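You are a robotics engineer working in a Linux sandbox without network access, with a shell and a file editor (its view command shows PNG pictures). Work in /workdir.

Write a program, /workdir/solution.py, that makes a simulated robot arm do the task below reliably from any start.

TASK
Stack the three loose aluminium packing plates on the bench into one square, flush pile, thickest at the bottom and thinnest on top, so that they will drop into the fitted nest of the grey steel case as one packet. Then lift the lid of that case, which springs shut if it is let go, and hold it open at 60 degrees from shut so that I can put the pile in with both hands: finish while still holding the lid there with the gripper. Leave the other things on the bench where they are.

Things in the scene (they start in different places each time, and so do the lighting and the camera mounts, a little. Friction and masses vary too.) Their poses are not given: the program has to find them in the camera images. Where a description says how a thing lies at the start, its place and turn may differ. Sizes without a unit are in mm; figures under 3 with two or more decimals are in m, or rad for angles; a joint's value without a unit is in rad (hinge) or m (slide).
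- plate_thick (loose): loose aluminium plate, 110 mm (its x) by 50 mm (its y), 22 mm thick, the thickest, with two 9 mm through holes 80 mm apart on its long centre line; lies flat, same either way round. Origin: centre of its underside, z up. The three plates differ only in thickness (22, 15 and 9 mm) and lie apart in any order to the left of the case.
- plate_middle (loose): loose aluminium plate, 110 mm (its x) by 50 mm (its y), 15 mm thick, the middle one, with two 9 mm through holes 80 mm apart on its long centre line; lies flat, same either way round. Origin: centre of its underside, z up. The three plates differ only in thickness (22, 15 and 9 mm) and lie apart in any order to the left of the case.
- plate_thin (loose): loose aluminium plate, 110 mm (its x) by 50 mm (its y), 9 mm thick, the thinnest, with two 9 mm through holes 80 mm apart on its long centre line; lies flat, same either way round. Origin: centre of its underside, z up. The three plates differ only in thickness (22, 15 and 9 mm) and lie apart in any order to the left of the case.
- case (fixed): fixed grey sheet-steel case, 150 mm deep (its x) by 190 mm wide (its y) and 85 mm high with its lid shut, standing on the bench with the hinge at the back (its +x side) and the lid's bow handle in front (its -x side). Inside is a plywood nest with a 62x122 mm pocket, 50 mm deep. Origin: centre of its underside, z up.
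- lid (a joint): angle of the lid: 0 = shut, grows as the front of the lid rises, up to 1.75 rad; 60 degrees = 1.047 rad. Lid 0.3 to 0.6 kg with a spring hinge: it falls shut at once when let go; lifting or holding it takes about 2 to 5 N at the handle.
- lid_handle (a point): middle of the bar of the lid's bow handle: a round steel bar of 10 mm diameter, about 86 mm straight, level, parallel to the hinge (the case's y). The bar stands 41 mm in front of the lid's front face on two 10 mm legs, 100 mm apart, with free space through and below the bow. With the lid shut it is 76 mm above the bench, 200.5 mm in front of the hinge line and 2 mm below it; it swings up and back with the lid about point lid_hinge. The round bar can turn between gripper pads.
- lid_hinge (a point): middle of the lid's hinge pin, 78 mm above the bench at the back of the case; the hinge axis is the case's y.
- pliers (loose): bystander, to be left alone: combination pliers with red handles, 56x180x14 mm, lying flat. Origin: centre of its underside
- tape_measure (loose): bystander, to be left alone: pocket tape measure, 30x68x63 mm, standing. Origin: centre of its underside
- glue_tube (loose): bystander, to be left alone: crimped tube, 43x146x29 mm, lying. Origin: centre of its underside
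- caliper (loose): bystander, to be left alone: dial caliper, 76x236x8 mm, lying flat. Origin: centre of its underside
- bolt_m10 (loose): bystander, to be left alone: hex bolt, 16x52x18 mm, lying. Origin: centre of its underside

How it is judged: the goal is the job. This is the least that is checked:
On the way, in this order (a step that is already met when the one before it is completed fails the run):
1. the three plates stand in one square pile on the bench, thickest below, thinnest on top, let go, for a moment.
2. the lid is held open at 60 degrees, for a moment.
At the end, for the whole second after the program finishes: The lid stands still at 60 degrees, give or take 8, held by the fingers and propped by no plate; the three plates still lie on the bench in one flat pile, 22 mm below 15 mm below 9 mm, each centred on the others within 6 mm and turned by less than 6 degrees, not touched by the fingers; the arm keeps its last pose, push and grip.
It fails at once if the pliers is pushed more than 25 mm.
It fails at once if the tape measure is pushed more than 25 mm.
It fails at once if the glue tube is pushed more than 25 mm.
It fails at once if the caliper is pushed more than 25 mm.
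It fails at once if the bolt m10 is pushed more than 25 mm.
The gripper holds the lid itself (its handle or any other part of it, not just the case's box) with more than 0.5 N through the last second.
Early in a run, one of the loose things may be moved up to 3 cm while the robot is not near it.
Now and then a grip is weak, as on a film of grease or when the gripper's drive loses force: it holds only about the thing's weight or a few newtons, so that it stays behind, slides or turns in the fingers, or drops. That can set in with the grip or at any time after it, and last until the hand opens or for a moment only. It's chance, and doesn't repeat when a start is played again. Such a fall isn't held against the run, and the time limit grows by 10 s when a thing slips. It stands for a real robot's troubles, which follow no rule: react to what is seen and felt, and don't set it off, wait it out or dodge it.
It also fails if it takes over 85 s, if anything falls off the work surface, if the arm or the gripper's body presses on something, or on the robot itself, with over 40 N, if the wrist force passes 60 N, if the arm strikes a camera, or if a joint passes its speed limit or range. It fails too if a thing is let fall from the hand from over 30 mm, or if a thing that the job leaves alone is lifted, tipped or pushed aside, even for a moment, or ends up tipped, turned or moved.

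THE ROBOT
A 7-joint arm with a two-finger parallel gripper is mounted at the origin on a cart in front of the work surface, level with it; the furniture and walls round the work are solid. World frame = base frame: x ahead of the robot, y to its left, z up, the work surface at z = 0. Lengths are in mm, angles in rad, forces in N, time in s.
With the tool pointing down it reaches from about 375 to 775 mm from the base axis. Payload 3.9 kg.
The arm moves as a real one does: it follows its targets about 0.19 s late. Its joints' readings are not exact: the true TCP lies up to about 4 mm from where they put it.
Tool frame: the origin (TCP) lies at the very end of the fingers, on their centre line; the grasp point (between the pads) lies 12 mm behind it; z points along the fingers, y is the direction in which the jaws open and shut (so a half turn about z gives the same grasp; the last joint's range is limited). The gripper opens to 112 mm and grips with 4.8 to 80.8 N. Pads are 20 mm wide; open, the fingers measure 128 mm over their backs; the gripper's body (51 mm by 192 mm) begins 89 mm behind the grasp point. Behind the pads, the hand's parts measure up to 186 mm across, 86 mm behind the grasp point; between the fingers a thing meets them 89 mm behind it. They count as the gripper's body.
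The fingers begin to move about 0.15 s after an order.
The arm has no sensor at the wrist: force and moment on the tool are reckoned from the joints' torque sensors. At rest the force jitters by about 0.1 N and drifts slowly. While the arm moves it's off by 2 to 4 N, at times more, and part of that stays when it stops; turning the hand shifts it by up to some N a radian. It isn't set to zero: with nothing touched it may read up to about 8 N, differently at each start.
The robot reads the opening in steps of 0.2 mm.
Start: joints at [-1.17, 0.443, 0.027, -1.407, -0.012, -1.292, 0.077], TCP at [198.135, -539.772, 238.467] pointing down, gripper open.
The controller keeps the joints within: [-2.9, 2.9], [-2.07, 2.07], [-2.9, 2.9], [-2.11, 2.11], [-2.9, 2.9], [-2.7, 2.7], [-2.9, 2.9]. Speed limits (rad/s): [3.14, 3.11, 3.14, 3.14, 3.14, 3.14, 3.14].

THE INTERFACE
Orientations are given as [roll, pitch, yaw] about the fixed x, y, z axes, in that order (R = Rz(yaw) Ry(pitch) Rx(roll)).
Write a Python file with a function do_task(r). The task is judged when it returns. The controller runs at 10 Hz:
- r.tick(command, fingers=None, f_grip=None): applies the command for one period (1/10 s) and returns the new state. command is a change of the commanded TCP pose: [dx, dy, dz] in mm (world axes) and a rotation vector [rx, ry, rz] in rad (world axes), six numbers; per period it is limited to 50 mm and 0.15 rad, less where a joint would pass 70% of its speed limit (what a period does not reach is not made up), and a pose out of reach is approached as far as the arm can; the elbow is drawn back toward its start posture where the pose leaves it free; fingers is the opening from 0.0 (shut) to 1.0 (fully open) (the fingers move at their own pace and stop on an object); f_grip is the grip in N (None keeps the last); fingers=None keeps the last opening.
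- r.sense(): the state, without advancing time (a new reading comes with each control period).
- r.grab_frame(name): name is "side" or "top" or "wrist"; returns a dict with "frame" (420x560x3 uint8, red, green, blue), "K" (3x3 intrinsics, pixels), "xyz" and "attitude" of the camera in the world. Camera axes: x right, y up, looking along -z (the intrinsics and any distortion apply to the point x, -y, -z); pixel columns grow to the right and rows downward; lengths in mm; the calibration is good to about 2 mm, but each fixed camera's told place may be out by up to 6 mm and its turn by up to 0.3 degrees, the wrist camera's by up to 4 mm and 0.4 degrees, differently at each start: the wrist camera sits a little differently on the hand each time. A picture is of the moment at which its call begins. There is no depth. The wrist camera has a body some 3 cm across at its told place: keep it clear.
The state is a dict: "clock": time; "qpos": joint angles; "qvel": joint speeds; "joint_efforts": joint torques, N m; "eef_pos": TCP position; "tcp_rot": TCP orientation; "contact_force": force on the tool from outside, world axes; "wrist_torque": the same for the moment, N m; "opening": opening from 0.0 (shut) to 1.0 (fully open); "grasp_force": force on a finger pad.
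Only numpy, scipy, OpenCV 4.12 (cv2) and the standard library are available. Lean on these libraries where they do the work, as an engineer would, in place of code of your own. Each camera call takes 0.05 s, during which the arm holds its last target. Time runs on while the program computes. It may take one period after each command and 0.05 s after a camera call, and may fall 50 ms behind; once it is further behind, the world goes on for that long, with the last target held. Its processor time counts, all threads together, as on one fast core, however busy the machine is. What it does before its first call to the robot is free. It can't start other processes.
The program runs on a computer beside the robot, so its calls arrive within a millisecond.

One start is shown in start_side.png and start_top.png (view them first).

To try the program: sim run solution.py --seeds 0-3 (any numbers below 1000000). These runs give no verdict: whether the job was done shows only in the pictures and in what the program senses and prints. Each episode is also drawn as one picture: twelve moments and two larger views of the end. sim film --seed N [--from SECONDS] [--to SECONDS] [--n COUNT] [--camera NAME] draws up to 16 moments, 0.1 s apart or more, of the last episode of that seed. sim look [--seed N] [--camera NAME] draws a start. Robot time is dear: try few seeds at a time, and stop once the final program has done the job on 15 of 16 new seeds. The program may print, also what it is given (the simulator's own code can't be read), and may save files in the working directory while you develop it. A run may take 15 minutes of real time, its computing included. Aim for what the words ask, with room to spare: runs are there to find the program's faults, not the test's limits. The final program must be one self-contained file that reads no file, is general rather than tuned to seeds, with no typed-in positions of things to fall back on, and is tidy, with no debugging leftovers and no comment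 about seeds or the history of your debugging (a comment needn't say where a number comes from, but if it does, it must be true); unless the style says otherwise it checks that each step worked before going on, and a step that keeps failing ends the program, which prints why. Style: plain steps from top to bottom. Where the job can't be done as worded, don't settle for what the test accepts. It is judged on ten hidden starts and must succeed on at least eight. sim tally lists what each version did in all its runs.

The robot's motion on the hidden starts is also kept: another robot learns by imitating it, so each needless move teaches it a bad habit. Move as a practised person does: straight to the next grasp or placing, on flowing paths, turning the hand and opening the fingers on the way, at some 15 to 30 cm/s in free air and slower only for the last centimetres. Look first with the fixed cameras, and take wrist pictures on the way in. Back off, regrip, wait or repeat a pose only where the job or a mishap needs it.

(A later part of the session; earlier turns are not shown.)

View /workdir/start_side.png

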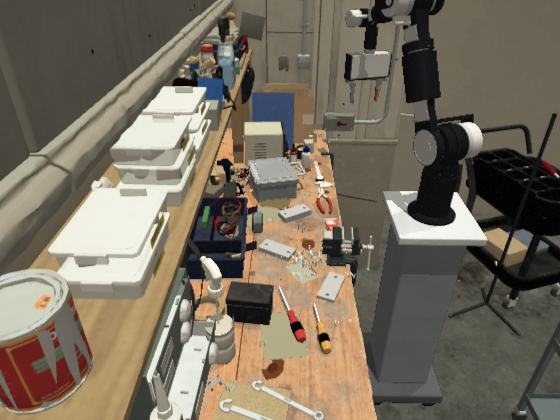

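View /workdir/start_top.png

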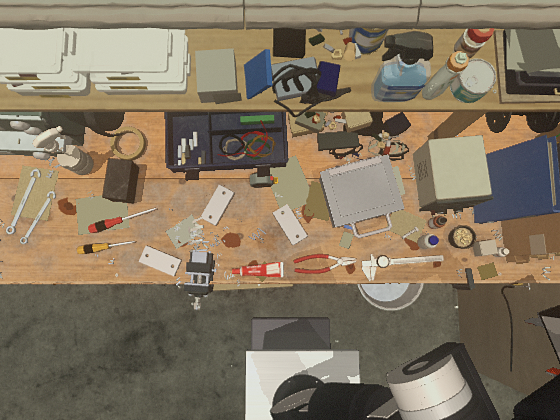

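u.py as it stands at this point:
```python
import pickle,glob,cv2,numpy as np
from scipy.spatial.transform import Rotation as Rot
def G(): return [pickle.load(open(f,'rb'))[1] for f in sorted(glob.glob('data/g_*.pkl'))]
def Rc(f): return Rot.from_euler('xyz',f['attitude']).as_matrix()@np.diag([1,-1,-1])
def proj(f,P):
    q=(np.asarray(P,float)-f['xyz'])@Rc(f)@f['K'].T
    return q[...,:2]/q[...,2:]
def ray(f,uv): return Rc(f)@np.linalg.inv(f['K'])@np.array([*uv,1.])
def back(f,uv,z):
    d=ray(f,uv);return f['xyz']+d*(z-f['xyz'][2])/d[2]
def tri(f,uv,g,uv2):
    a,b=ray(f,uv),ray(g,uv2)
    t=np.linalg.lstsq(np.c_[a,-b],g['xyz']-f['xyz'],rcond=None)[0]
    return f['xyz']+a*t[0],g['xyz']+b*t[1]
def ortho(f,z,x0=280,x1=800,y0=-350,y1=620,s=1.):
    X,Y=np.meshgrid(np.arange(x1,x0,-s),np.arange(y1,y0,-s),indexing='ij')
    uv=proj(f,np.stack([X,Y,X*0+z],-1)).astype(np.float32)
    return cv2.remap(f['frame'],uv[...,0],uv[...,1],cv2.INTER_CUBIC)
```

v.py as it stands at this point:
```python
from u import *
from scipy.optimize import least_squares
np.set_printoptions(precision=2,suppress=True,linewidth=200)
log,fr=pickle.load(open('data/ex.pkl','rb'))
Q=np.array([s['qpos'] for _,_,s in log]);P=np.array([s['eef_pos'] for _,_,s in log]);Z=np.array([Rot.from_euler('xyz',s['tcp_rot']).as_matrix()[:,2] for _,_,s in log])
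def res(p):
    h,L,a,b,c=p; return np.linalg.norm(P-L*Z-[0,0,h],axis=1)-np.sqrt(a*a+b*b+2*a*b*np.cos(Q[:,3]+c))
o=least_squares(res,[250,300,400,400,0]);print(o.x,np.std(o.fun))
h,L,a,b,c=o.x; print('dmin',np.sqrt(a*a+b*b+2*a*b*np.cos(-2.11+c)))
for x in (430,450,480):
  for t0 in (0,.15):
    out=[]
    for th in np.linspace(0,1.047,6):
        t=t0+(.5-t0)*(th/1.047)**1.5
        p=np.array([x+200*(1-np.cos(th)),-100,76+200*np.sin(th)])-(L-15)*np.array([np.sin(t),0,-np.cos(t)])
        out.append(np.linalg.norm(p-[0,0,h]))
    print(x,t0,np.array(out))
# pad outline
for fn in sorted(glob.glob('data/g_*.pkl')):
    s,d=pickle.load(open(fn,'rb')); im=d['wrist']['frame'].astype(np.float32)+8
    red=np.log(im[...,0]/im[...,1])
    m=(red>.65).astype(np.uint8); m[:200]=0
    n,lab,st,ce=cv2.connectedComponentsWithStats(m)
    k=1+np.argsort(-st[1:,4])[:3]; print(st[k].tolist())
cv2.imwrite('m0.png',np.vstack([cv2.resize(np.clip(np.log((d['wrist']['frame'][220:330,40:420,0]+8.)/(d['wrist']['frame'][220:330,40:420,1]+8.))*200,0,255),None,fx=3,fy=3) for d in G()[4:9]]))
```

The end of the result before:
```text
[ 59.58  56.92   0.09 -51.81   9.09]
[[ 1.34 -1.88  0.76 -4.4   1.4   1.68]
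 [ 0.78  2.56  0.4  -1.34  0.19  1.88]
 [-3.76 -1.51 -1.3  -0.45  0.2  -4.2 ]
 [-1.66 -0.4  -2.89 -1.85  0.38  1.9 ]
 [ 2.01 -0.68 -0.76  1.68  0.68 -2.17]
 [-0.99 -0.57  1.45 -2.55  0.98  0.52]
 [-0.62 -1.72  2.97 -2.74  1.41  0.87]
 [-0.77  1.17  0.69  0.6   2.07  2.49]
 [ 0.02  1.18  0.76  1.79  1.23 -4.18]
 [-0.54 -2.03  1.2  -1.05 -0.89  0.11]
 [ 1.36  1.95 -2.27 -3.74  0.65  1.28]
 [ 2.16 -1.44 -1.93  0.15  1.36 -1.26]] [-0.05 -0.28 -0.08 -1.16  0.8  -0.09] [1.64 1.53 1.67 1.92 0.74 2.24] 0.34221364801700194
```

```bash
cd /workdir; cat > head.py <<'E'
"""Stack three plates into a flush pile, then lift the case's lid and hold it at 60 degrees.

Lengths are in mm, angles in rad, forces in N.  The pose of a plate or of the case is
(x, y, z, yaw), with z the height of its top face.
"""
import itertools
from dataclasses import dataclass

import cv2
import numpy as np
from scipy.optimize import least_squares
from scipy.spatial.transform import Rotation

cv2.setNumThreads(1)

# The things.
PLATE_LENGTH, PLATE_WIDTH = 110.0, 50.0
HOLE_X, HOLE_RADIUS = 40.0, 4.5
THICK, MIDDLE, THIN = 22.0, 15.0, 9.0
CASE_DEPTH, CASE_WIDTH, CASE_HEIGHT = 150.0, 190.0, 85.0
BAR_X, BAR_HEIGHT, BAR_RADIUS, LEG_Y = -CASE_DEPTH / 2 - 41.0, 76.0, 5.0, 50.0
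HINGE_BEHIND_BAR, HINGE_ABOVE_BAR = 200.5, 2.0
LID_ANGLE = np.radians(60)

# The hand.
FULL_OPENING = 112.0
PAD_BOX = ((-9.1, 9.1), (56.9, 59.6), (-51.8, 0.1))  # a red pad of the open hand, as pictured
E
cat > vis.py <<'E'


class Failure(Exception):
    """A step that cannot be completed."""


def wrap(angle, period=2 * np.pi):
    return (angle + period / 2) % period - period / 2


def box(xs, ys, zs):
    return np.array(list(itertools.product(xs, ys, zs)), float)


def turned(points, yaw):
    c, s = np.cos(yaw), np.sin(yaw)
    return np.asarray(points, float) @ np.array([[c, s, 0], [-s, c, 0], [0, 0, 1]])


def placed(points, pose):
    """Points of a thing's own frame in the world."""
    return turned(points, pose[3]) + pose[:3]


def tool_frame(state):
    return state["eef_pos"], Rotation.from_euler("xyz", state["tcp_rot"]).as_matrix()


# ---------------------------------------------------------------- pictures

class View:
    """A picture, its camera, and a mask of the pixels that the hand does not cover."""

    def __init__(self, shot):
        self.image = shot["frame"].astype(np.float32)
        self.K = np.array(shot["K"])
        self.eye = np.array(shot["xyz"], float)
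        self.axes = Rotation.from_euler("xyz", shot["attitude"]).as_matrix() * [1, -1, -1]
        self.clear = np.ones(self.image.shape[:2], np.float32)

    def remount(self, tool_axes, error):
        """Move the camera by a shift and a rotation vector given in the tool frame."""
        self.eye = self.eye + tool_axes @ error[:3]
        self.axes = Rotation.from_rotvec(tool_axes @ error[3:]).as_matrix() @ self.axes

    def project(self, points):
        q = (points - self.eye) @ (self.axes @ self.K.T)
        return q[..., :2] / q[..., 2:]

    def hide(self, points):
        hull = cv2.convexHull(self.project(points).round().astype(np.int32))
        cv2.fillConvexPoly(self.clear, hull, 0.0)

    def sample(self, points):
        """Colours and visibility at a two-dimensional array of world points."""
        uv = self.project(points).astype(np.float32)
        return (cv2.remap(self.image, uv, None, cv2.INTER_LINEAR, borderMode=cv2.BORDER_REPLICATE),
                cv2.remap(self.clear, uv, None, cv2.INTER_LINEAR) > 0.99)


def wrist_mount_error(shot, state):
    """How the wrist camera really sits on the hand, from the outlines of the open red pads."""
    tcp, tool = tool_frame(state)
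    told = View(shot)
    redness = cv2.resize((told.image[..., 0] + 8) / (told.image[..., 1] + 8), None, fx=3, fy=3)
    blobs, _ = cv2.findContours(np.uint8(redness > 2), cv2.RETR_EXTERNAL, cv2.CHAIN_APPROX_NONE)
    pads = []
    for side in (-1, 1):
        corners = (box(*PAD_BOX) * [1, side, 1]) @ tool.T + tcp
        centre = tuple(3 * told.project(corners.mean(0)))
        blob = max((b for b in blobs if len(b) > 200), default=None,
                   key=lambda b: cv2.pointPolygonTest(b, centre, True))
        if blob is None:
            raise Failure("the wrist camera does not show the finger pads")
        outline = (blob[::6, 0] + 0.5) / 3 - 0.5
        pads.append((corners, outline[outline[:, 1] < outline[:, 1].max() - 4]))
    eye, axes = told.eye, told.axes

    def misfit(error):
        told.eye, told.axes = eye, axes
        told.remount(tool, error)
        gaps = [error[:3] / 2.0, error[3:] / 0.0035]
        for corners, outline in pads:
            uv = told.project(corners)
            hull = uv[cv2.convexHull(np.float32(uv), returnPoints=False)[:, 0]]
            sides = np.roll(hull, -1, 0) - hull
            normals = sides[:, ::-1] * [1, -1] / np.linalg.norm(sides, axis=1)[:, None]
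            gaps.append((outline @ normals.T - (hull * normals).sum(1)).max(1))
        return np.concatenate(gaps)

    return least_squares(misfit, np.zeros(6), loss="soft_l1", x_scale="jac", max_nfev=20).x


# ---------------------------------------------------------------- coarse search

def rectangle(x0, x1, y0, y1):
    return np.array([[x0, y0, 0], [x1, y0, 0], [x1, y1, 0], [x0, y1, 0]], float)


def hole(x):
    a = np.arange(8) * np.pi / 4
    return np.c_[x + HOLE_RADIUS * np.cos(a), HOLE_RADIUS * np.sin(a), 0 * a]


# Shapes seen from above: polygons, each filled (1) or cut out (0).
PLATE_SHAPE = [(rectangle(-PLATE_LENGTH / 2, PLATE_LENGTH / 2, -PLATE_WIDTH / 2, PLATE_WIDTH / 2), 1),
               (hole(-HOLE_X), 0), (hole(HOLE_X), 0)]
CASE_SHAPE = [(rectangle(BAR_X - BAR_RADIUS, 0, -LEG_Y - BAR_RADIUS, LEG_Y + BAR_RADIUS), 1),
              (rectangle(BAR_X + BAR_RADIUS, 0, -LEG_Y + BAR_RADIUS, LEG_Y - BAR_RADIUS), 0),
              (rectangle(-CASE_DEPTH / 2, CASE_DEPTH / 2, -CASE_WIDTH / 2, CASE_WIDTH / 2), 1)]


def search(view, shape, centre, reach, yaws, cell):
    """Score level places and turns of a pale shape within `reach` (x, y) of `centre`.

    The score is the share of the shape's outline across which the picture turns from pale metal
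    to something darker or browner.  Returns the poses, best turn for each place, and the scores.
    """
    half = int(max(np.linalg.norm(p, axis=1).max() for p, _ in shape) / cell) + 3
    nx, ny = (np.broadcast_to(reach, 2) / cell).astype(int) + half
    x, y = np.meshgrid(np.arange(-nx, nx + 1) * cell, np.arange(-ny, ny + 1) * cell)
    grid = np.dstack([x, y, 0 * x]) + centre[:3]
    colour, clear = view.sample(grid)
    pale = cv2.GaussianBlur(np.log(colour[..., 2] + 10) - 0.5 * np.log(colour[..., 0] + 10), (0, 0), 0.7)
    gy, gx = np.gradient(pale)
    weight = cv2.erode(np.float32(clear), np.ones((3, 3))) / np.sqrt(gx ** 2 + gy ** 2 + 0.04 ** 2)
    inflow = -np.float32(np.gradient(gx * weight, axis=1) + np.gradient(gy * weight, axis=0))
    perimeter = sum(cv2.arcLength(np.float32(p[:, :2]), True) for p, _ in shape) / cell
    scores = []
    for yaw in yaws:
        mask = np.zeros((3 * (2 * half + 1),) * 2, np.float32)
        for polygon, fill in shape:
            corners = (turned(polygon, yaw)[:, :2] / cell + half) * 3 + 1
            cv2.fillPoly(mask, [(corners * 16).round().astype(np.int32)], fill, shift=4)
        mask = cv2.resize(mask, None, fx=1 / 3, fy=1 / 3, interpolation=cv2.INTER_AREA)
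        scores.append(cv2.matchTemplate(inflow, mask, cv2.TM_CCORR) / perimeter)
    poses = np.dstack([grid[half:-half, half:-half], np.asarray(yaws)[np.argmax(scores, 0)]])
    return poses.reshape(-1, 4), np.max(scores, 0).ravel()


def footprint(pose, margin=0.0):
    return (tuple(pose[:2]), (PLATE_LENGTH + 2 * margin, PLATE_WIDTH + 2 * margin), np.degrees(pose[3]))


def overlap(a, b, margin=0.0):
    return cv2.rotatedRectangleIntersection(footprint(a, margin), footprint(b))[0] != cv2.INTERSECT_NONE


# ---------------------------------------------------------------- fine fit

BLUE, BROWN = 0, 1  # across an edge, outward: the blue channel falls, or red gains on blue


def edge(start, end, count, cue):
    """Short pieces of a straight edge: rows of middle, outward normal, half run and cue."""
    start, end = np.array(start, float), np.array(end, float)
    run = (end - start) / count
    normal = np.cross(run, [0, 0, 1]) / np.linalg.norm(run)
    return [np.r_[start + (i + 0.5) * run, normal, 0.4 * run, cue] for i in range(count)]


def plate_edges(eye, height):
    """Edges of a plate (or pile) of this height as seen from `eye`, in its own frame."""
    corners = PLATE_SHAPE[0][0]
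    pieces = []
    for start, end, count in zip(corners, np.roll(corners, -1, 0), (9, 5, 9, 5)):
        side_shows = np.cross(end - start, eye - start)[2] < 0
        drop = np.array([0, 0, height * side_shows])
        pieces += edge(start, end, count, BLUE) + edge(start - drop, end - drop, count, BROWN)
    return np.array(pieces)


def handle_edges(eye):
    """Outline of the handle's bar and legs as seen from `eye`, in the case's frame."""
    z = BAR_HEIGHT - CASE_HEIGHT
    rods = [((BAR_X, -38, z), (BAR_X, 38, z), 8)]
    rods += [((BAR_X + 12, y, z), (BAR_X + 32, y, z), 3) for y in (-LEG_Y, LEG_Y)]
    pieces = []
    for start, end, count in rods:
        for piece, side in itertools.product(edge(start, end, count, BLUE), (-1, 1)):
            normal = side * np.cross(piece[6:9], eye - piece[:3])
            normal /= np.linalg.norm(normal)
            pieces += [np.r_[piece[:3] + BAR_RADIUS * normal, normal, piece[6:9], cue]
                       for cue in (BLUE, BROWN)]
    return np.array(pieces)


def edge_profiles(view, pieces, pose, offsets):
    """Strength of each piece's cue at these pixel offsets along its normal in the picture."""
    middle = placed(pieces[:, :3], pose)
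    normal, run = turned(pieces[:, 3:6], pose[3]), turned(pieces[:, 6:9], pose[3])
    uv = view.project(middle)
    along = view.project(middle + run) - uv
    across = along[:, ::-1] * [1, -1] / np.linalg.norm(along, axis=1)[:, None]
    rate = ((view.project(middle + normal) - uv) * across).sum(1)
    across *= np.sign(rate)[:, None]
    step = normal / np.abs(rate)[:, None]
    points = (middle[:, None, None] + step[:, None, None] * offsets[:, None, None]
              + run[:, None, None] * np.linspace(-1, 1, 5)[:, None])
    colour, clear = view.sample(points.reshape(len(pieces), -1, 3))
    colour = colour.reshape(points.shape).mean(2)
    red, blue = colour[..., 0], colour[..., 2]
    signal = np.where(pieces[:, 9:] == BLUE, -blue, red - 1.1 * blue)
    strength = np.gradient(signal, offsets, axis=1) / (colour.mean((1, 2))[:, None] + 20)
    return uv, across, strength, clear.all(1)


def fit(view, edges, pose, slack, ranges=(5, 3, 2)):
    """Fit a pose to the picture's edges, `slack` being how far each part of it may be off.

    Returns the pose and the pieces of edge that were found where it puts them.
    """
    prior, slack = np.array(pose, float), np.array(slack, float)
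    pose = prior.copy()
    for span in ranges:
        pieces = edges(turned(view.eye - pose[:3], -pose[3]))
        offsets = np.arange(-span - 0.5, span + 0.6, 0.5)
        uv, across, strength, clear = edge_profiles(view, pieces, pose, offsets)
        peak = 1 + np.argmax(strength[:, 1:-1] * np.exp(-0.5 * (offsets[1:-1] / span) ** 2), 1)
        before, at, after = (strength[np.arange(len(peak)), peak + k] for k in (-1, 0, 1))
        for_ = strength[np.arange(len(peak))]
        peak = np.clip(peak + (after > at).astype(int) - (before > at).astype(int), 1, len(offsets) - 2)
        before, at, after = (strength[np.arange(len(peak)), peak + k] for k in (-1, 0, 1))
        use = clear & (at > 0.025) & (at >= before) & (at >= after)
        shift = offsets[peak] + 0.25 * (after - before) / np.maximum(2 * at - before - after, 1e-6)
        pieces, across, seen = pieces[use], across[use], (uv + across * shift[:, None])[use]

        def misfit(p):
            gaps = ((view.project(placed(pieces[:, :3], p)) - seen) * across).sum(1)
            return np.r_[gaps / 0.6, (p - prior) / slack]

        result = least_squares(misfit, pose, loss="cauchy", x_scale=slack, max_nfev=8)
        pose = result.x
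    return pose, pieces[np.abs(result.fun[:-4]) < 1.7]
E
sed -i '/for_ = /d' vis.py
cat head.py vis.py > sol0.py
cat > v.py <<'E'
import u,time
from sol0 import *
np.set_printoptions(precision=2,suppress=True,linewidth=200)
ims=[]
for k,d in enumerate(u.G()):
    t=time.time()
    v=View(d['top']); im=cv2.resize(d['top']['frame'][:,:,::-1],None,fx=2,fy=2,interpolation=cv2.INTER_CUBIC)
    def draw(shape,p,c):
        for poly,_ in shape: cv2.polylines(im,[((v.project(placed(poly,p))*2+.5)*16).astype(np.int32)],True,c,1,cv2.LINE_AA,4)
    P,S=search(v,CASE_SHAPE,np.array([560,0,82.]),(200,500),np.radians(np.arange(-48,49,3)),3.)
    c=P[S.argmax()]; far=np.linalg.norm(P[:,:2]-c[:2],axis=1)>40
    print(k,'case',c,S.max(),S[far].max());draw(CASE_SHAPE,c,(0,255,0))
    P,S=search(v,PLATE_SHAPE,np.array([520,c[1]+450,15.]),(200,320),np.radians(np.arange(0,180,4)),2.5)
    F=[]
    for i in np.argsort(-S)[:4000]:
        if not any(overlap(P[i],f,-3) for f in F):
            F.append(P[i]); p,pc=fit(v,lambda e:plate_edges(e,15),P[i],[5,5,.01,.1],(2,1.5))
            print('   ',p,round(S[i],2),len(pc),v.sample(placed(box((-25,0,25),(-15,0,15),[0]),p)[None])[0][0].mean(0));draw(PLATE_SHAPE,p,(0,255,0) if len(F)<4 else (255,0,0))
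            if len(F)==5:break
    print(time.time()-t)
    ims.append(im[240:620,200:860])
cv2.imwrite('m0.png',np.vstack([np.hstack(ims[i:i+3]) for i in range(0,12,3)]))
E
python3 v.py
```

View /workdir/m0.png

```text
0 case [ 584.   -159.     82.     -0.37] 0.39574486 0.26972345
    [477.87  39.45  15.     1.48] 0.94 56 [196.12 188.43 178.07]
    [459.91 366.64  15.     0.52] 0.9 55 [203.86 195.77 184.97]
    [553.19 301.07  15.     0.69] 0.88 56 [197.02 188.05 175.71]
    [688.22 203.18  15.     1.58] 0.44 40 [55.65 53.55 58.8 ]
    [375.53 290.12  15.     3.1 ] 0.43 27 [101.89  99.58  89.01]
0.34685349464416504
1 case [ 602.   -162.     82.     -0.16] 0.4404683 0.27378514
    [495.31 174.41  15.     0.07] 0.95 53 [193.66 182.59 164.96]
    [411.76 381.68  15.     2.54] 0.87 56 [189.46 178.55 161.15]
    [541.63 359.74  15.     1.13] 0.85 54 [189.15 177.95 160.46]
    [630.72 533.31  15.     3.05] 0.45 27 [62.33 55.32 47.  ]
    [722.89 307.04  15.     0.14] 0.44 28 [73.7  69.63 66.74]
0.2699928283691406
2 case [ 554.   -153.     82.     -0.26] 0.43935242 0.3096442
    [498.69 103.5   15.     1.64] 0.91 55 [213.05 215.76 200.02]
    [451.22 426.8   15.     1.38] 0.9 54 [212.5  207.88 191.81]
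    [519.26 301.82  15.     1.26] 0.87 53 [196.65 194.38 179.52]
    [706.12 292.08  15.     0.22] 0.46 36 [41.06 43.07 62.23]
    [635.9  524.36  15.     3.04] 0.45 24 [71.45 61.96 52.34]
0.25516414642333984
3 case [ 593.   -114.     82.     -0.21] 0.4139527 0.31877488
    [433.27 401.4   15.     0.71] 0.95 56 [213.44 209.09 197.12]
    [523.58 127.99  15.     2.33] 0.94 56 [213.56 212.27 200.35]
    [544.75 346.13  15.     0.36] 0.85 52 [213.34 207.95 196.08]
    [721.25 299.54  15.     0.15] 0.48 23 [69.27 69.23 76.22]
    [630.26 525.27  15.     3.05] 0.48 24 [69.65 62.76 54.69]
0.25545644760131836
4 case [ 554.   -144.     82.     -0.16] 0.40448287 0.2952916
    [509.93 223.31  15.     0.96] 0.96 56 [199.15 190.05 177.79]
    [520.21 391.03  15.     2.27] 0.93 56 [208.23 198.49 186.27]
    [447.17 340.7   15.     2.41] 0.82 51 [199.18 189.38 176.97]
    [711.98 297.16  15.     0.21] 0.45 32 [45.15 46.62 57.01]
    [641.12 529.95  15.     3.03] 0.44 21 [62.25 55.46 47.83]
0.2596170902252197
5 case [ 566. -210.   82.    0.] 0.41648877 0.27753064
    [533.44 107.74  15.     1.73] 0.95 56 [213.38 204.67 197.08]
    [593.49 288.85  15.     1.53] 0.93 56 [205.03 197.12 188.58]
    [470.83 354.15  15.     2.91] 0.92 56 [208.75 200.49 192.65]
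    [639.83 520.69  15.     3.04] 0.46 27 [63.84 57.69 52.16]
    [343.74 315.14  15.     1.48] 0.43 28 [135.32 115.02  93.01]
0.2564697265625
6 case [ 614.  -162.    82.     0.1] 0.4148603 0.30641273
    [493.15  55.6   15.     1.94] 0.95 55 [197.32 196.01 193.68]
    [523.45 205.37  15.     2.41] 0.93 56 [197.   196.32 192.06]
    [408.95 421.39  15.     1.79] 0.93 56 [198.03 192.69 186.24]
    [635.21 527.48  15.     3.06] 0.47 29 [69.36 59.72 52.03]
    [700.74 319.09  15.     1.64] 0.45 40 [106.44  93.36  80.8 ]
0.262056827545166
7 case [ 584.   -102.     82.     -0.16] 0.41704285 0.32590136
    [493.56 111.04  15.     2.29] 0.94 56 [198.32 190.83 181.15]
    [421.2  411.97  15.     2.55] 0.91 55 [197.32 189.61 179.89]
    [535.85 332.39  15.     0.93] 0.84 50 [198.66 190.83 181.19]
    [370.34 289.27  15.     3.11] 0.47 30 [65.92 66.63 64.46]
    [708.06 296.06  15.     0.21] 0.46 29 [36.37 38.31 54.59]
0.25586390495300293
8 case [ 578.   -120.     82.     -0.21] 0.4099312 0.31037045
    [489.51  92.29  15.     2.37] 0.96 56 [217.27 219.22 199.81]
    [509.85 247.61  15.     1.44] 0.86 53 [216.95 218.53 198.81]
    [411.56 311.56  15.     1.94] 0.7 47 [177.41 180.33 171.31]
    [699.5  337.67  15.     1.62] 0.48 37 [48.64 50.22 63.48]
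    [528.04 620.97  15.     0.14] 0.43 36 [157.58 143.9  122.2 ]
0.25240015983581543
9 case [ 599.   -105.     82.      0.37] 0.41753381 0.30979648
    [512.43  94.57  15.     1.34] 0.96 55 [218.7  215.92 204.47]
    [563.77 268.55  15.     0.7 ] 0.94 56 [218.74 213.45 201.59]
    [485.6  395.38  15.     1.61] 0.84 48 [215.53 206.84 195.06]
    [651.09 527.89  15.     3.06] 0.5 33 [68.33 61.62 52.85]
    [708.23 343.19  15.     1.59] 0.46 36 [68.58 66.99 72.6 ]
0.25455188751220703
10 case [ 587.   -129.     82.      0.05] 0.41603702 0.28904793
    [493.93 119.3   15.     2.07] 0.94 56 [201.74 190.79 178.09]
    [547.24 272.03  15.     1.12] 0.94 56 [197.51 185.84 172.11]
    [386.6  398.17  15.     1.77] 0.92 56 [196.95 185.19 171.93]
    [682.63 187.19  15.     1.58] 0.45 33 [75.25 65.84 65.26]
    [388.06 290.76  15.     3.08] 0.44 40 [144.65 141.85 126.96]
0.25423097610473633
11 case [ 575.   -138.     82.      0.05] 0.42104402 0.2739337
    [502.29 215.07  15.     0.7 ] 0.94 56 [180.84 172.41 163.51]
    [499.46  39.24  15.     1.44] 0.92 56 [177.95 170.06 161.16]
    [429.83 315.89  15.     1.6 ] 0.69 46 [164.91 157.53 147.67]
    [698.61 294.26  15.     0.21] 0.44 31 [47.42 47.81 58.07]
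    [431.    13.84  15.     1.69] 0.43 27 [159.06 130.06 103.42]
0.2552802562713623
```

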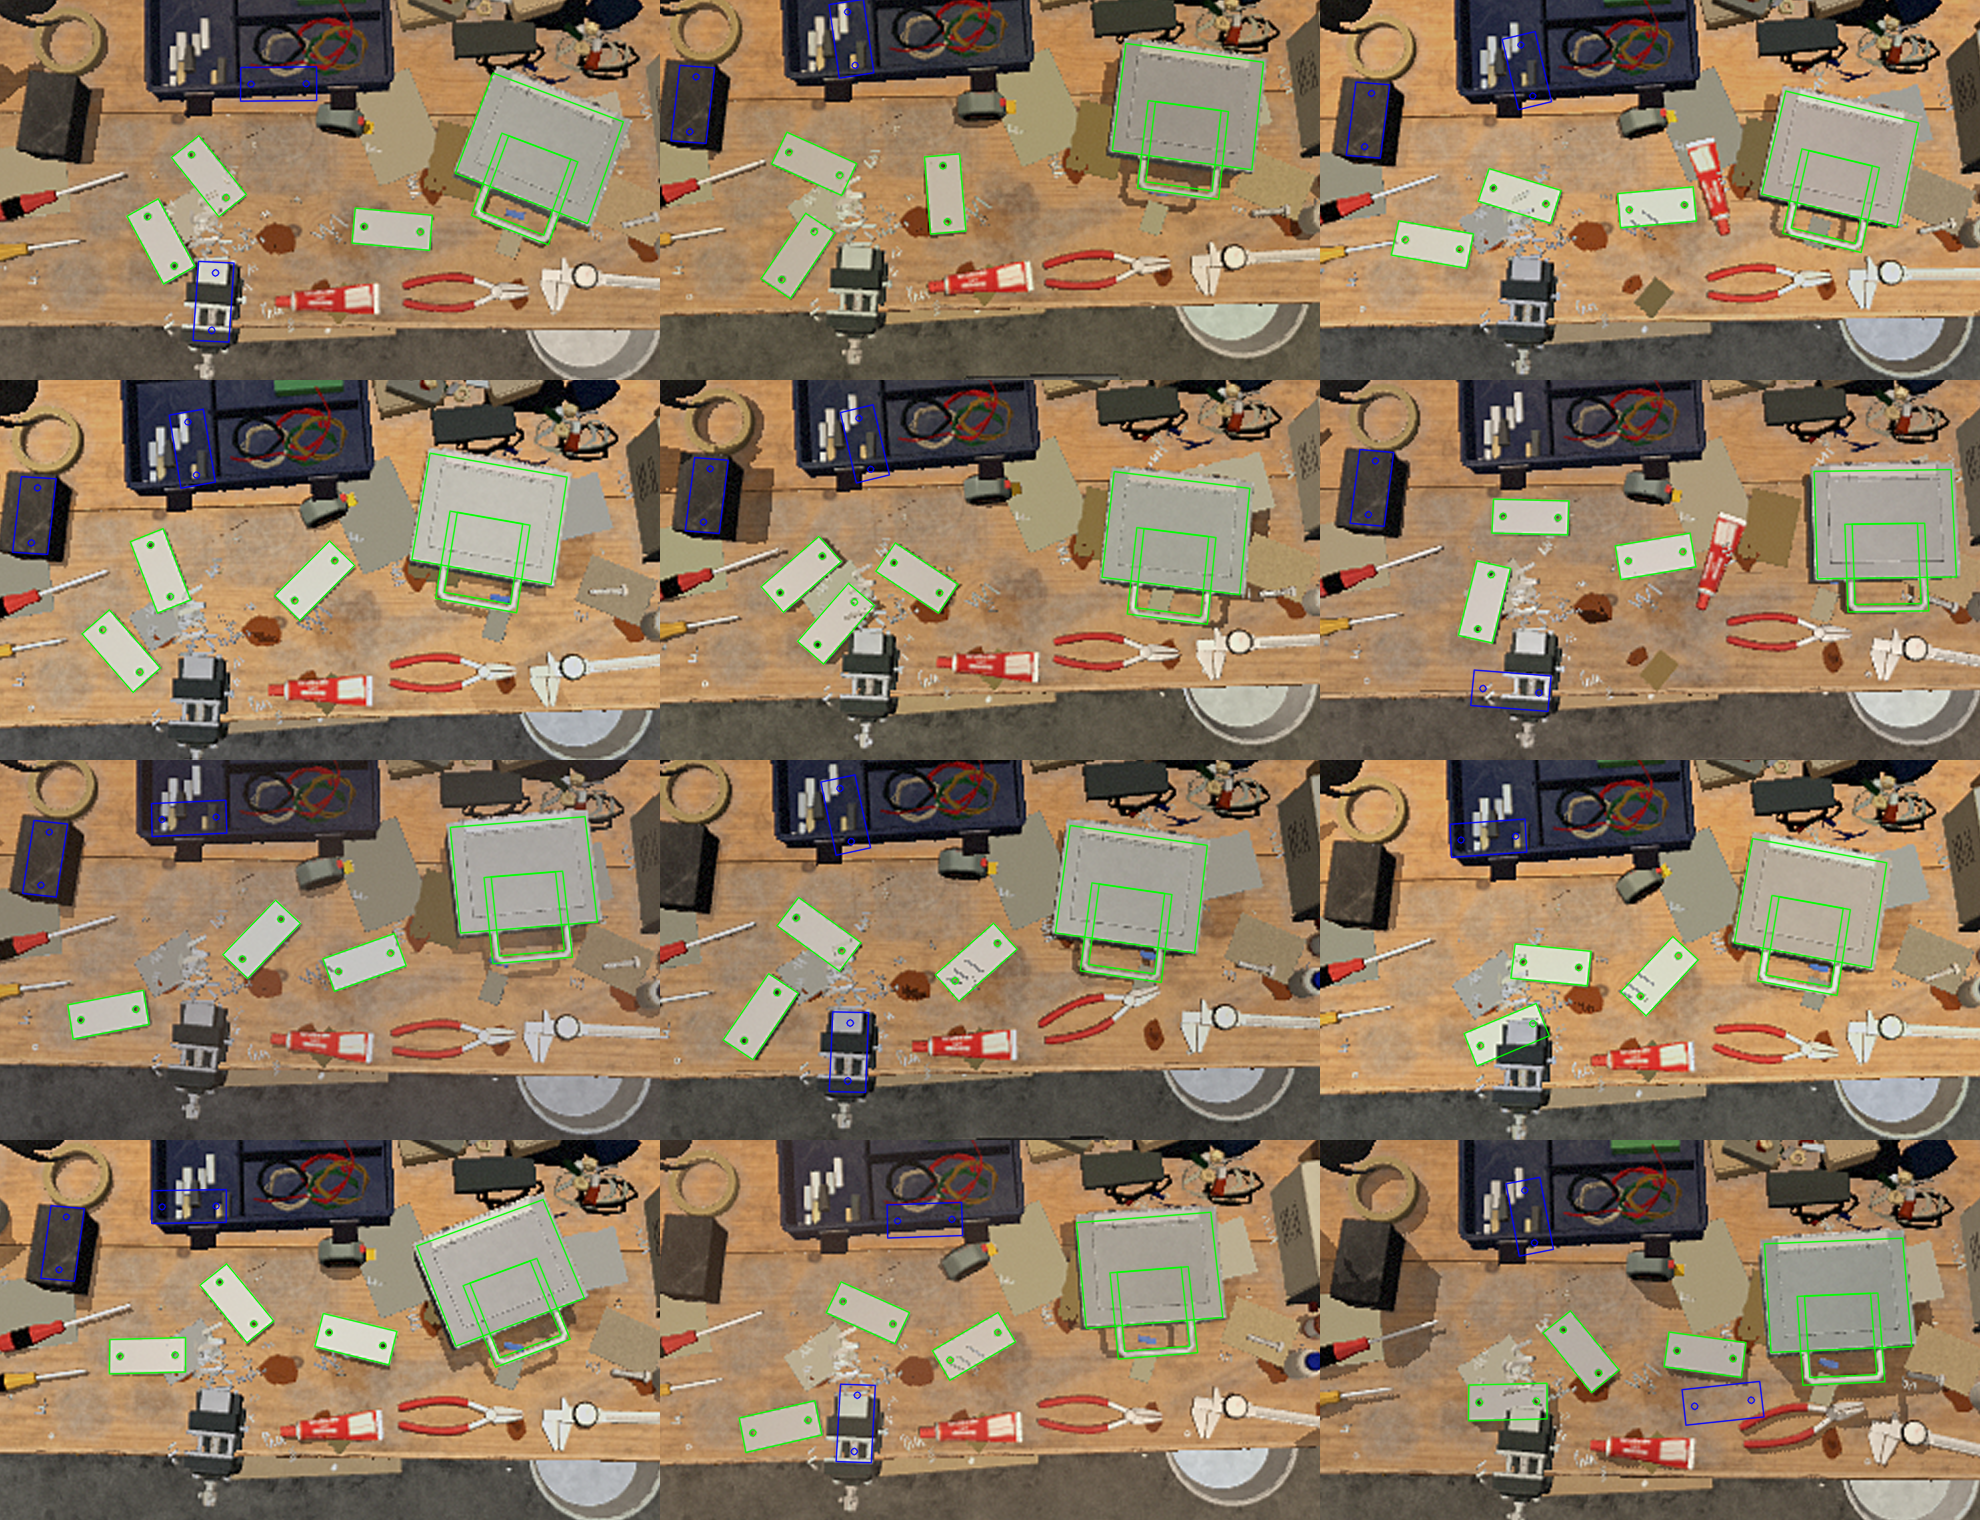

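```bash
cd /workdir; python3 - <<'E'
s=open('vis.py').read()
s=s.replace("rectangle(BAR_X - BAR_RADIUS, 0,","rectangle(BAR_X - BAR_RADIUS, -CASE_DEPTH / 2,").replace("rectangle(BAR_X + BAR_RADIUS, 0,","rectangle(BAR_X + BAR_RADIUS, -CASE_DEPTH / 2,")
s=s.replace("rectangle(-CASE_DEPTH / 2, CASE_DEPTH / 2, -CASE","rectangle(-CASE_DEPTH / 2, BAR_X + HINGE_BEHIND_BAR, -CASE")
s=s.replace("""    weight = cv2.erode(np.float32(clear), np.ones((3, 3))) / np.sqrt(gx ** 2 + gy ** 2 + 0.04 ** 2)
""","""    bright = np.minimum(cv2.dilate(colour[..., 2], np.ones((3, 3))) / 100, 1)
    weight = bright * cv2.erode(np.float32(clear), np.ones((3, 3))) / np.sqrt(gx ** 2 + gy ** 2 + 0.04 ** 2)
""")
s=s.replace("""    perimeter = sum(cv2.arcLength(np.float32(p[:, :2]), True) for p, _ in shape) / cell
""","""    perimeter = sum(cv2.arcLength(np.float32(p[:, :2]), True) for p, _ in shape) / cell
""")
s+='''

# ---------------------------------------------------------------- the fixed cameras

def find_case(top):
    """The case's pose, searched for over the bench in front of the robot."""
    poses, scores = search(top, CASE_SHAPE, np.array([575.0, 0.0, CASE_HEIGHT - 3]), (200, 450),
                           np.radians(np.arange(-48, 49, 3)), 3.0)
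    if scores.max() < 0.3:
        raise Failure("the case is not to be seen in the top picture")
    rough = poses[scores.argmax()] + [0, 0, 3, 0]
    return fit(top, handle_edges, rough, (4, 4, 0.01, 0.02), (1.5, 1.5))[0]


def find_plates(top, case):
    """The poses of the three best plate shapes to the left of the case, all at middle height."""
    poses, scores = search(top, PLATE_SHAPE, np.array([530.0, case[1] + 430, MIDDLE]), (200, 340),
                           np.radians(np.arange(0, 180, 4)), 2.5)
    found = []
    for i in np.argsort(-scores)[:np.count_nonzero(scores > 0.35)]:
        if not any(overlap(poses[i], other, -4) for other in found):
            found.append(poses[i])
            if len(found) == 3:
                return [fit(top, lambda eye: plate_edges(eye, MIDDLE), pose, (5, 5, 0.01, 0.1), (2, 1.5))[0]
                        for pose in found]
    raise Failure(f"only {len(found)} of the three plates show in the top picture")


def sort_by_thickness(poses, top, side):
    """Poses of the thick, middle and thin plate: the order that best explains the side picture."""
    offsets = np.arange(-12, 12.1, 0.25)
    shifts = box(np.arange(-7, 7.1, 0.25), np.arange(-7, 7.1, 0.25), [0])[:, :2]  # calibration error
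    lifted, support = {}, {}
    for (i, pose), thickness in itertools.product(enumerate(poses), (THICK, MIDDLE, THIN)):
        ray = pose[:3] - top.eye
        pose = lifted[i, thickness] = pose + np.r_[ray * (thickness - pose[2]) / ray[2], 0]
        pieces = plate_edges(turned(side.eye - pose[:3], -pose[3]), thickness)
        _, across, strength, _ = edge_profiles(side, pieces, pose, offsets)
        index = np.round((shifts @ across.T - offsets[0]) / 0.25).astype(int)
        score = np.tanh(strength / 0.3)[np.arange(len(pieces)), index].sum(1)
        support[i, thickness] = cv2.dilate(score.reshape(57, 57), np.ones((3, 3)))
    orders = [list(zip(order, (THICK, MIDDLE, THIN))) for order in itertools.permutations(range(3))]
    totals = [sum(support[key] for key in order).max() for order in orders]
    print(np.sort(totals)[::-1], np.array([[support[i,t].max() for t in (THICK,MIDDLE,THIN)] for i,_ in orders[np.argmax(totals)]]).ravel()) #DBG
    return [lifted[key] for key in orders[np.argmax(totals)]]
'''
open('vis.py','w').write(s)
E
cat head.py vis.py > sol0.py
cat > v.py <<'E'
import u,time,pickle
from sol0 import *
np.set_printoptions(precision=2,suppress=True,linewidth=200)
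ims=[]
for k,d in enumerate(u.G()):
    t=time.time()
    top,side=View(d['top']),View(d['side'])
    c=find_case(top); P=sort_by_thickness(find_plates(top,c),top,side); print(k,c,time.time()-t)
    im=cv2.resize(d['side']['frame'][:,:,::-1],None,fx=4,fy=4,interpolation=cv2.INTER_CUBIC)
    for p in P: cv2.putText(im,str(int(p[2])),tuple((side.project(p[:3])*4+[-10,3]).astype(int).tolist()),0,.5,(255,0,0),1)
    ims.append(im[760:1260,920:1440])
    if k==8: P8,c8=P,c
cv2.imwrite('m0.png',np.vstack([np.hstack(ims[i:i+4]) for i in range(0,12,4)]))
log,fr=pickle.load(open('data/ex.pkl','rb'))
t=time.time();err=wrist_mount_error(fr[0][1],fr[0][0]);print(err[:3],err[3:]*1000,time.time()-t)
for s,f in fr:
    v=View(f); v.remount(tool_frame(s)[1],err); v.clear[270:]=0
    for p in P8:
        uv=v.project(p[:3])
        if not(30<uv[0]<530 and 20<uv[1]<270): continue
        t=time.time()
        Q,S=search(v,PLATE_SHAPE,p,40,p[3]+np.radians(np.arange(-12,13,3)),1.5)
        q,pc=fit(v,lambda e:plate_edges(e,p[2]),Q[S.argmax()],(4,4,4,.05))
        print(int(p[2]),round(s['clock'],2),s['eef_pos'],q,round(np.degrees(q[3]),1),round(S.max(),2),len(pc),round(time.time()-t,3))
    uv=v.project(placed([BAR_X,0,-9],c8))
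    if (30<uv[0]<530 and 20<uv[1]<270):
        Q,S=search(v,CASE_SHAPE,c8-[0,0,6,0],18,c8[3]+np.radians([-2,0,2]),2)
        q,pc=fit(v,handle_edges,Q[S.argmax()]+[0,0,6,0],(4,4,2,.03))
        print('case',round(s['clock'],2),s['eef_pos'],placed([BAR_X,0,-9],q),round(np.degrees(q[3]),1),round(S.max(),2),len(pc))
print(P8,placed([BAR_X,0,-9],c8),np.degrees(c8[3]))
E
python3 v.py > o.txt; head -25 o.txt; tail -n +26 o.txt | sort -s -k1,1
```

View /workdir/m0.png

```text
[85.14 65.45 61.02 54.27 50.22 43.21] [28.55 22.44 20.67 27.05 30.5  30.17 18.68 21.83 26.13]
0 [ 581.42 -162.72   85.     -0.4 ] 0.36092138290405273
[92.43 65.22 64.43 61.64 54.63 51.08] [32.77 25.64 23.75 28.3  31.08 23.35 22.07 25.93 28.57]
1 [ 599.03 -160.31   85.     -0.16] 0.3550384044647217
[101.02  86.18  80.96  79.36  72.68  71.09] [32.77 29.34 26.73 34.28 38.4  33.15 24.61 27.82 30.68]
2 [ 552.99 -152.06   85.     -0.24] 0.2763092517852783
[87.98 60.8  58.66 54.06 48.6  47.05] [31.67 26.12 22.07 21.49 26.65 23.44 19.94 23.17 29.96]
3 [ 591.43 -114.02   85.     -0.21] 0.26615476608276367
[77.47 52.46 49.93 44.31 40.23 35.32] [24.55 21.1  18.63 15.75 23.11 20.75 19.97 23.68 29.81]
4 [ 550.98 -145.89   85.     -0.15] 0.3069288730621338
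[101.89  88.79  80.08  74.15  73.74  69.62] [33.11 25.53 23.9  30.16 33.2  29.38 31.22 34.11 35.59]
5 [ 564.22 -210.6    85.      0.01] 0.2959938049316406
[106.41  93.07  72.34  68.31  58.63  53.55] [35.82 29.43 26.83 29.84 35.44 32.46 25.12 32.06 35.15]
6 [ 612.2  -163.73   85.      0.12] 0.28119444847106934
[105.35  77.    66.13  55.98  55.4   48.96] [34.06 25.25 22.17 25.28 32.16 27.32 24.58 31.97 39.14]
7 [ 582.58 -100.56   85.     -0.16] 0.31473565101623535
[81.84 63.05 61.36 61.26 46.08 43.54] [27.85 24.58 23.15 20.   23.07 18.81 25.19 27.51 30.97]
8 [ 575.02 -120.99   85.     -0.22] 0.297868013381958
[85.5  74.53 72.81 71.13 55.99 52.69] [31.78 30.46 30.72 22.94 30.05 26.9  21.93 23.62 25.68]
9 [ 597.72 -107.73   85.      0.37] 0.2717881202697754
[86.38 68.31 63.69 59.26 51.1  48.12] [24.65 21.19 19.19 28.86 31.66 28.1  17.96 24.37 30.06]
10 [ 587.44 -130.62   85.      0.03] 0.2541160583496094
[70.28 63.55 60.93 60.66 57.61 53.47] [19.93 19.56 19.02 23.59 26.11 25.52 18.16 20.14 24.35]
11 [ 574.97 -137.67   85.      0.09] 0.2827746868133545
[0.12 1.24 0.76] [ 2.07  0.76 -4.13] 0.045574188232421875
15 4.9 [440.59 171.2  194.72] [429.2  308.79  40.1    1.81] 103.5 0.22 15 0.04
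15 5.35 [448.71 238.92 182.58] [411.37 314.77  16.31   1.97] 112.9 0.38 29 0.041
15 6.4 [450.17 249.65 180.65] [400.18 314.01  17.71   1.73] 98.9 0.31 10 0.044
15 6.85 [451.79 248.77 176.17] [423.12 317.95  18.85   1.9 ] 108.7 0.34 25 0.04
15 7.3 [459.91 245.69 149.86] [411.48 313.91  17.2    1.96] 112.3 0.57 41 0.043
15 7.75 [470.94 238.24 113.55] [411.72 314.52  16.35   1.97] 112.9 0.57 45 0.038
15 8.2 [478.59 233.12  87.1 ] [411.47 314.72  16.55   1.96] 112.3 0.59 44 0.04
15 8.85 [478.06 227.9   79.51] [414.42 315.92  17.08   2.02] 115.8 0.6 24 0.044
15 18.65 [400.23 279.64 130.51] [411.96 315.06  17.41   1.97] 112.7 0.53 38 0.037
15 24.2 [402.19 263.32 180.27] [411.76 314.66  16.8    1.96] 112.6 0.55 36 0.041
15 24.75 [413.16 184.55 175.91] [411.6  313.27  16.37   1.95] 111.7 0.31 21 0.04
15 33.0 [535.82  -7.96 258.49] [408.81 313.85  15.29   1.96] 112.4 0.46 28 0.038
22 4.45 [435.12  69.12 212.92] [522.58 255.07  26.49   1.47] 84.0 0.66 27 0.041
22 4.9 [440.59 171.2  194.72] [524.73 256.45  25.97   1.47] 84.0 0.8 43 0.04
22 5.35 [448.71 238.92 182.58] [525.94 256.32  26.13   1.46] 83.9 0.86 46 0.036
22 6.4 [450.17 249.65 180.65] [526.11 256.18  25.32   1.46] 83.8 0.86 50 0.04
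22 6.85 [451.79 248.77 176.17] [526.25 256.47  25.19   1.46] 83.9 0.86 48 0.036
22 7.3 [459.91 245.69 149.86] [526.45 256.77  24.64   1.47] 84.1 0.85 45 0.037
22 7.75 [470.94 238.24 113.55] [526.51 257.13  24.42   1.47] 84.1 0.82 48 0.037
22 8.2 [478.59 233.12  87.1 ] [526.3  257.3   24.45   1.46] 83.9 0.8 48 0.037
22 8.85 [478.06 227.9   79.51] [526.24 257.31  24.51   1.46] 83.8 0.8 48 0.037
22 18.65 [400.23 279.64 130.51] [525.96 257.37  24.09   1.48] 84.6 0.66 36 0.037
22 24.2 [402.19 263.32 180.27] [525.73 256.47  24.98   1.47] 84.5 0.88 51 0.036
22 24.75 [413.16 184.55 175.91] [525.25 255.16  24.69   1.47] 84.4 0.86 51 0.039
22 33.0 [535.82  -7.96 258.49] [524.34 251.97  27.38   1.48] 84.6 0.85 51 0.036
9 4.0 [427.26 -34.61 226.23] [489.42  96.68  11.25   2.39] 136.7 0.5 28 0.037
9 4.45 [435.12  69.12 212.92] [490.76  96.43  14.98   2.39] 136.7 0.9 54 0.037
9 4.9 [440.59 171.2  194.72] [492.69  97.93  14.1    2.39] 136.7 0.93 54 0.037
9 5.35 [448.71 238.92 182.58] [493.5   97.85  12.92   2.38] 136.5 0.92 54 0.036
9 6.4 [450.17 249.65 180.65] [493.4   97.35  12.5    2.38] 136.5 0.92 54 0.036
9 6.85 [451.79 248.77 176.17] [493.87  97.72  12.54   2.38] 136.5 0.92 53 0.038
9 7.3 [459.91 245.69 149.86] [494.32  98.11  12.67   2.38] 136.6 0.82 46 0.041
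9 18.65 [400.23 279.64 130.51] [493.5   98.06  11.33   2.38] 136.5 0.91 50 0.034
9 24.2 [402.19 263.32 180.27] [493.06  97.55  11.95   2.38] 136.4 0.96 56 0.035
9 24.75 [413.16 184.55 175.91] [491.98  96.52  13.85   2.38] 136.4 0.96 55 0.036
9 25.3 [427.5   75.39 170.27] [490.86  94.67  13.16   2.38] 136.4 0.91 54 0.036
9 33.0 [535.82  -7.96 258.49] [491.93  94.23  12.82   2.38] 136.6 0.93 56 0.035
[array([508.9 , 246.62,  22.  ,   1.45]), array([411.56, 311.52,  15.  ,   1.94]), array([490.21,  92.25,   9.  ,   2.37])] [461.82 -95.66  76.  ] -12.612186630038185
case 2.25 [ 399.21 -156.7   240.65] [464.18 -89.34  76.04] -12.4 0.28 24
case 3.1 [ 420.06 -120.97  240.67] [464.05 -91.58  77.39] -12.0 0.37 38
case 3.55 [ 421.75 -107.89  238.99] [462.13 -95.75  88.46] -11.5 0.39 41
case 4.0 [427.26 -34.61 226.23] [465.65 -90.78  76.1 ] -11.5 0.37 43
case 4.45 [435.12  69.12 212.92] [467.86 -90.46  76.04] -11.7 0.26 29
case 25.85 [441.04 -28.3  167.15] [465.56 -92.2   76.92] -12.0 0.37 37
case 26.4 [449.58 -92.65 164.31] [465.76 -91.66  75.25] -12.1 0.32 32
case 27.05 [ 449.93 -100.47  160.69] [468.55 -90.73  69.42] -12.1 0.28 30
case 28.7 [ 416.94 -108.28  140.  ] [468.53 -89.69  70.64] -11.9 0.32 18
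case 30.85 [ 533.91 -109.83  287.65] [464.27 -92.38  76.03] -12.0 0.45 34
case 33.0 [535.82  -7.96 258.49] [466.42 -92.36  75.91] -11.9 0.32 46
```

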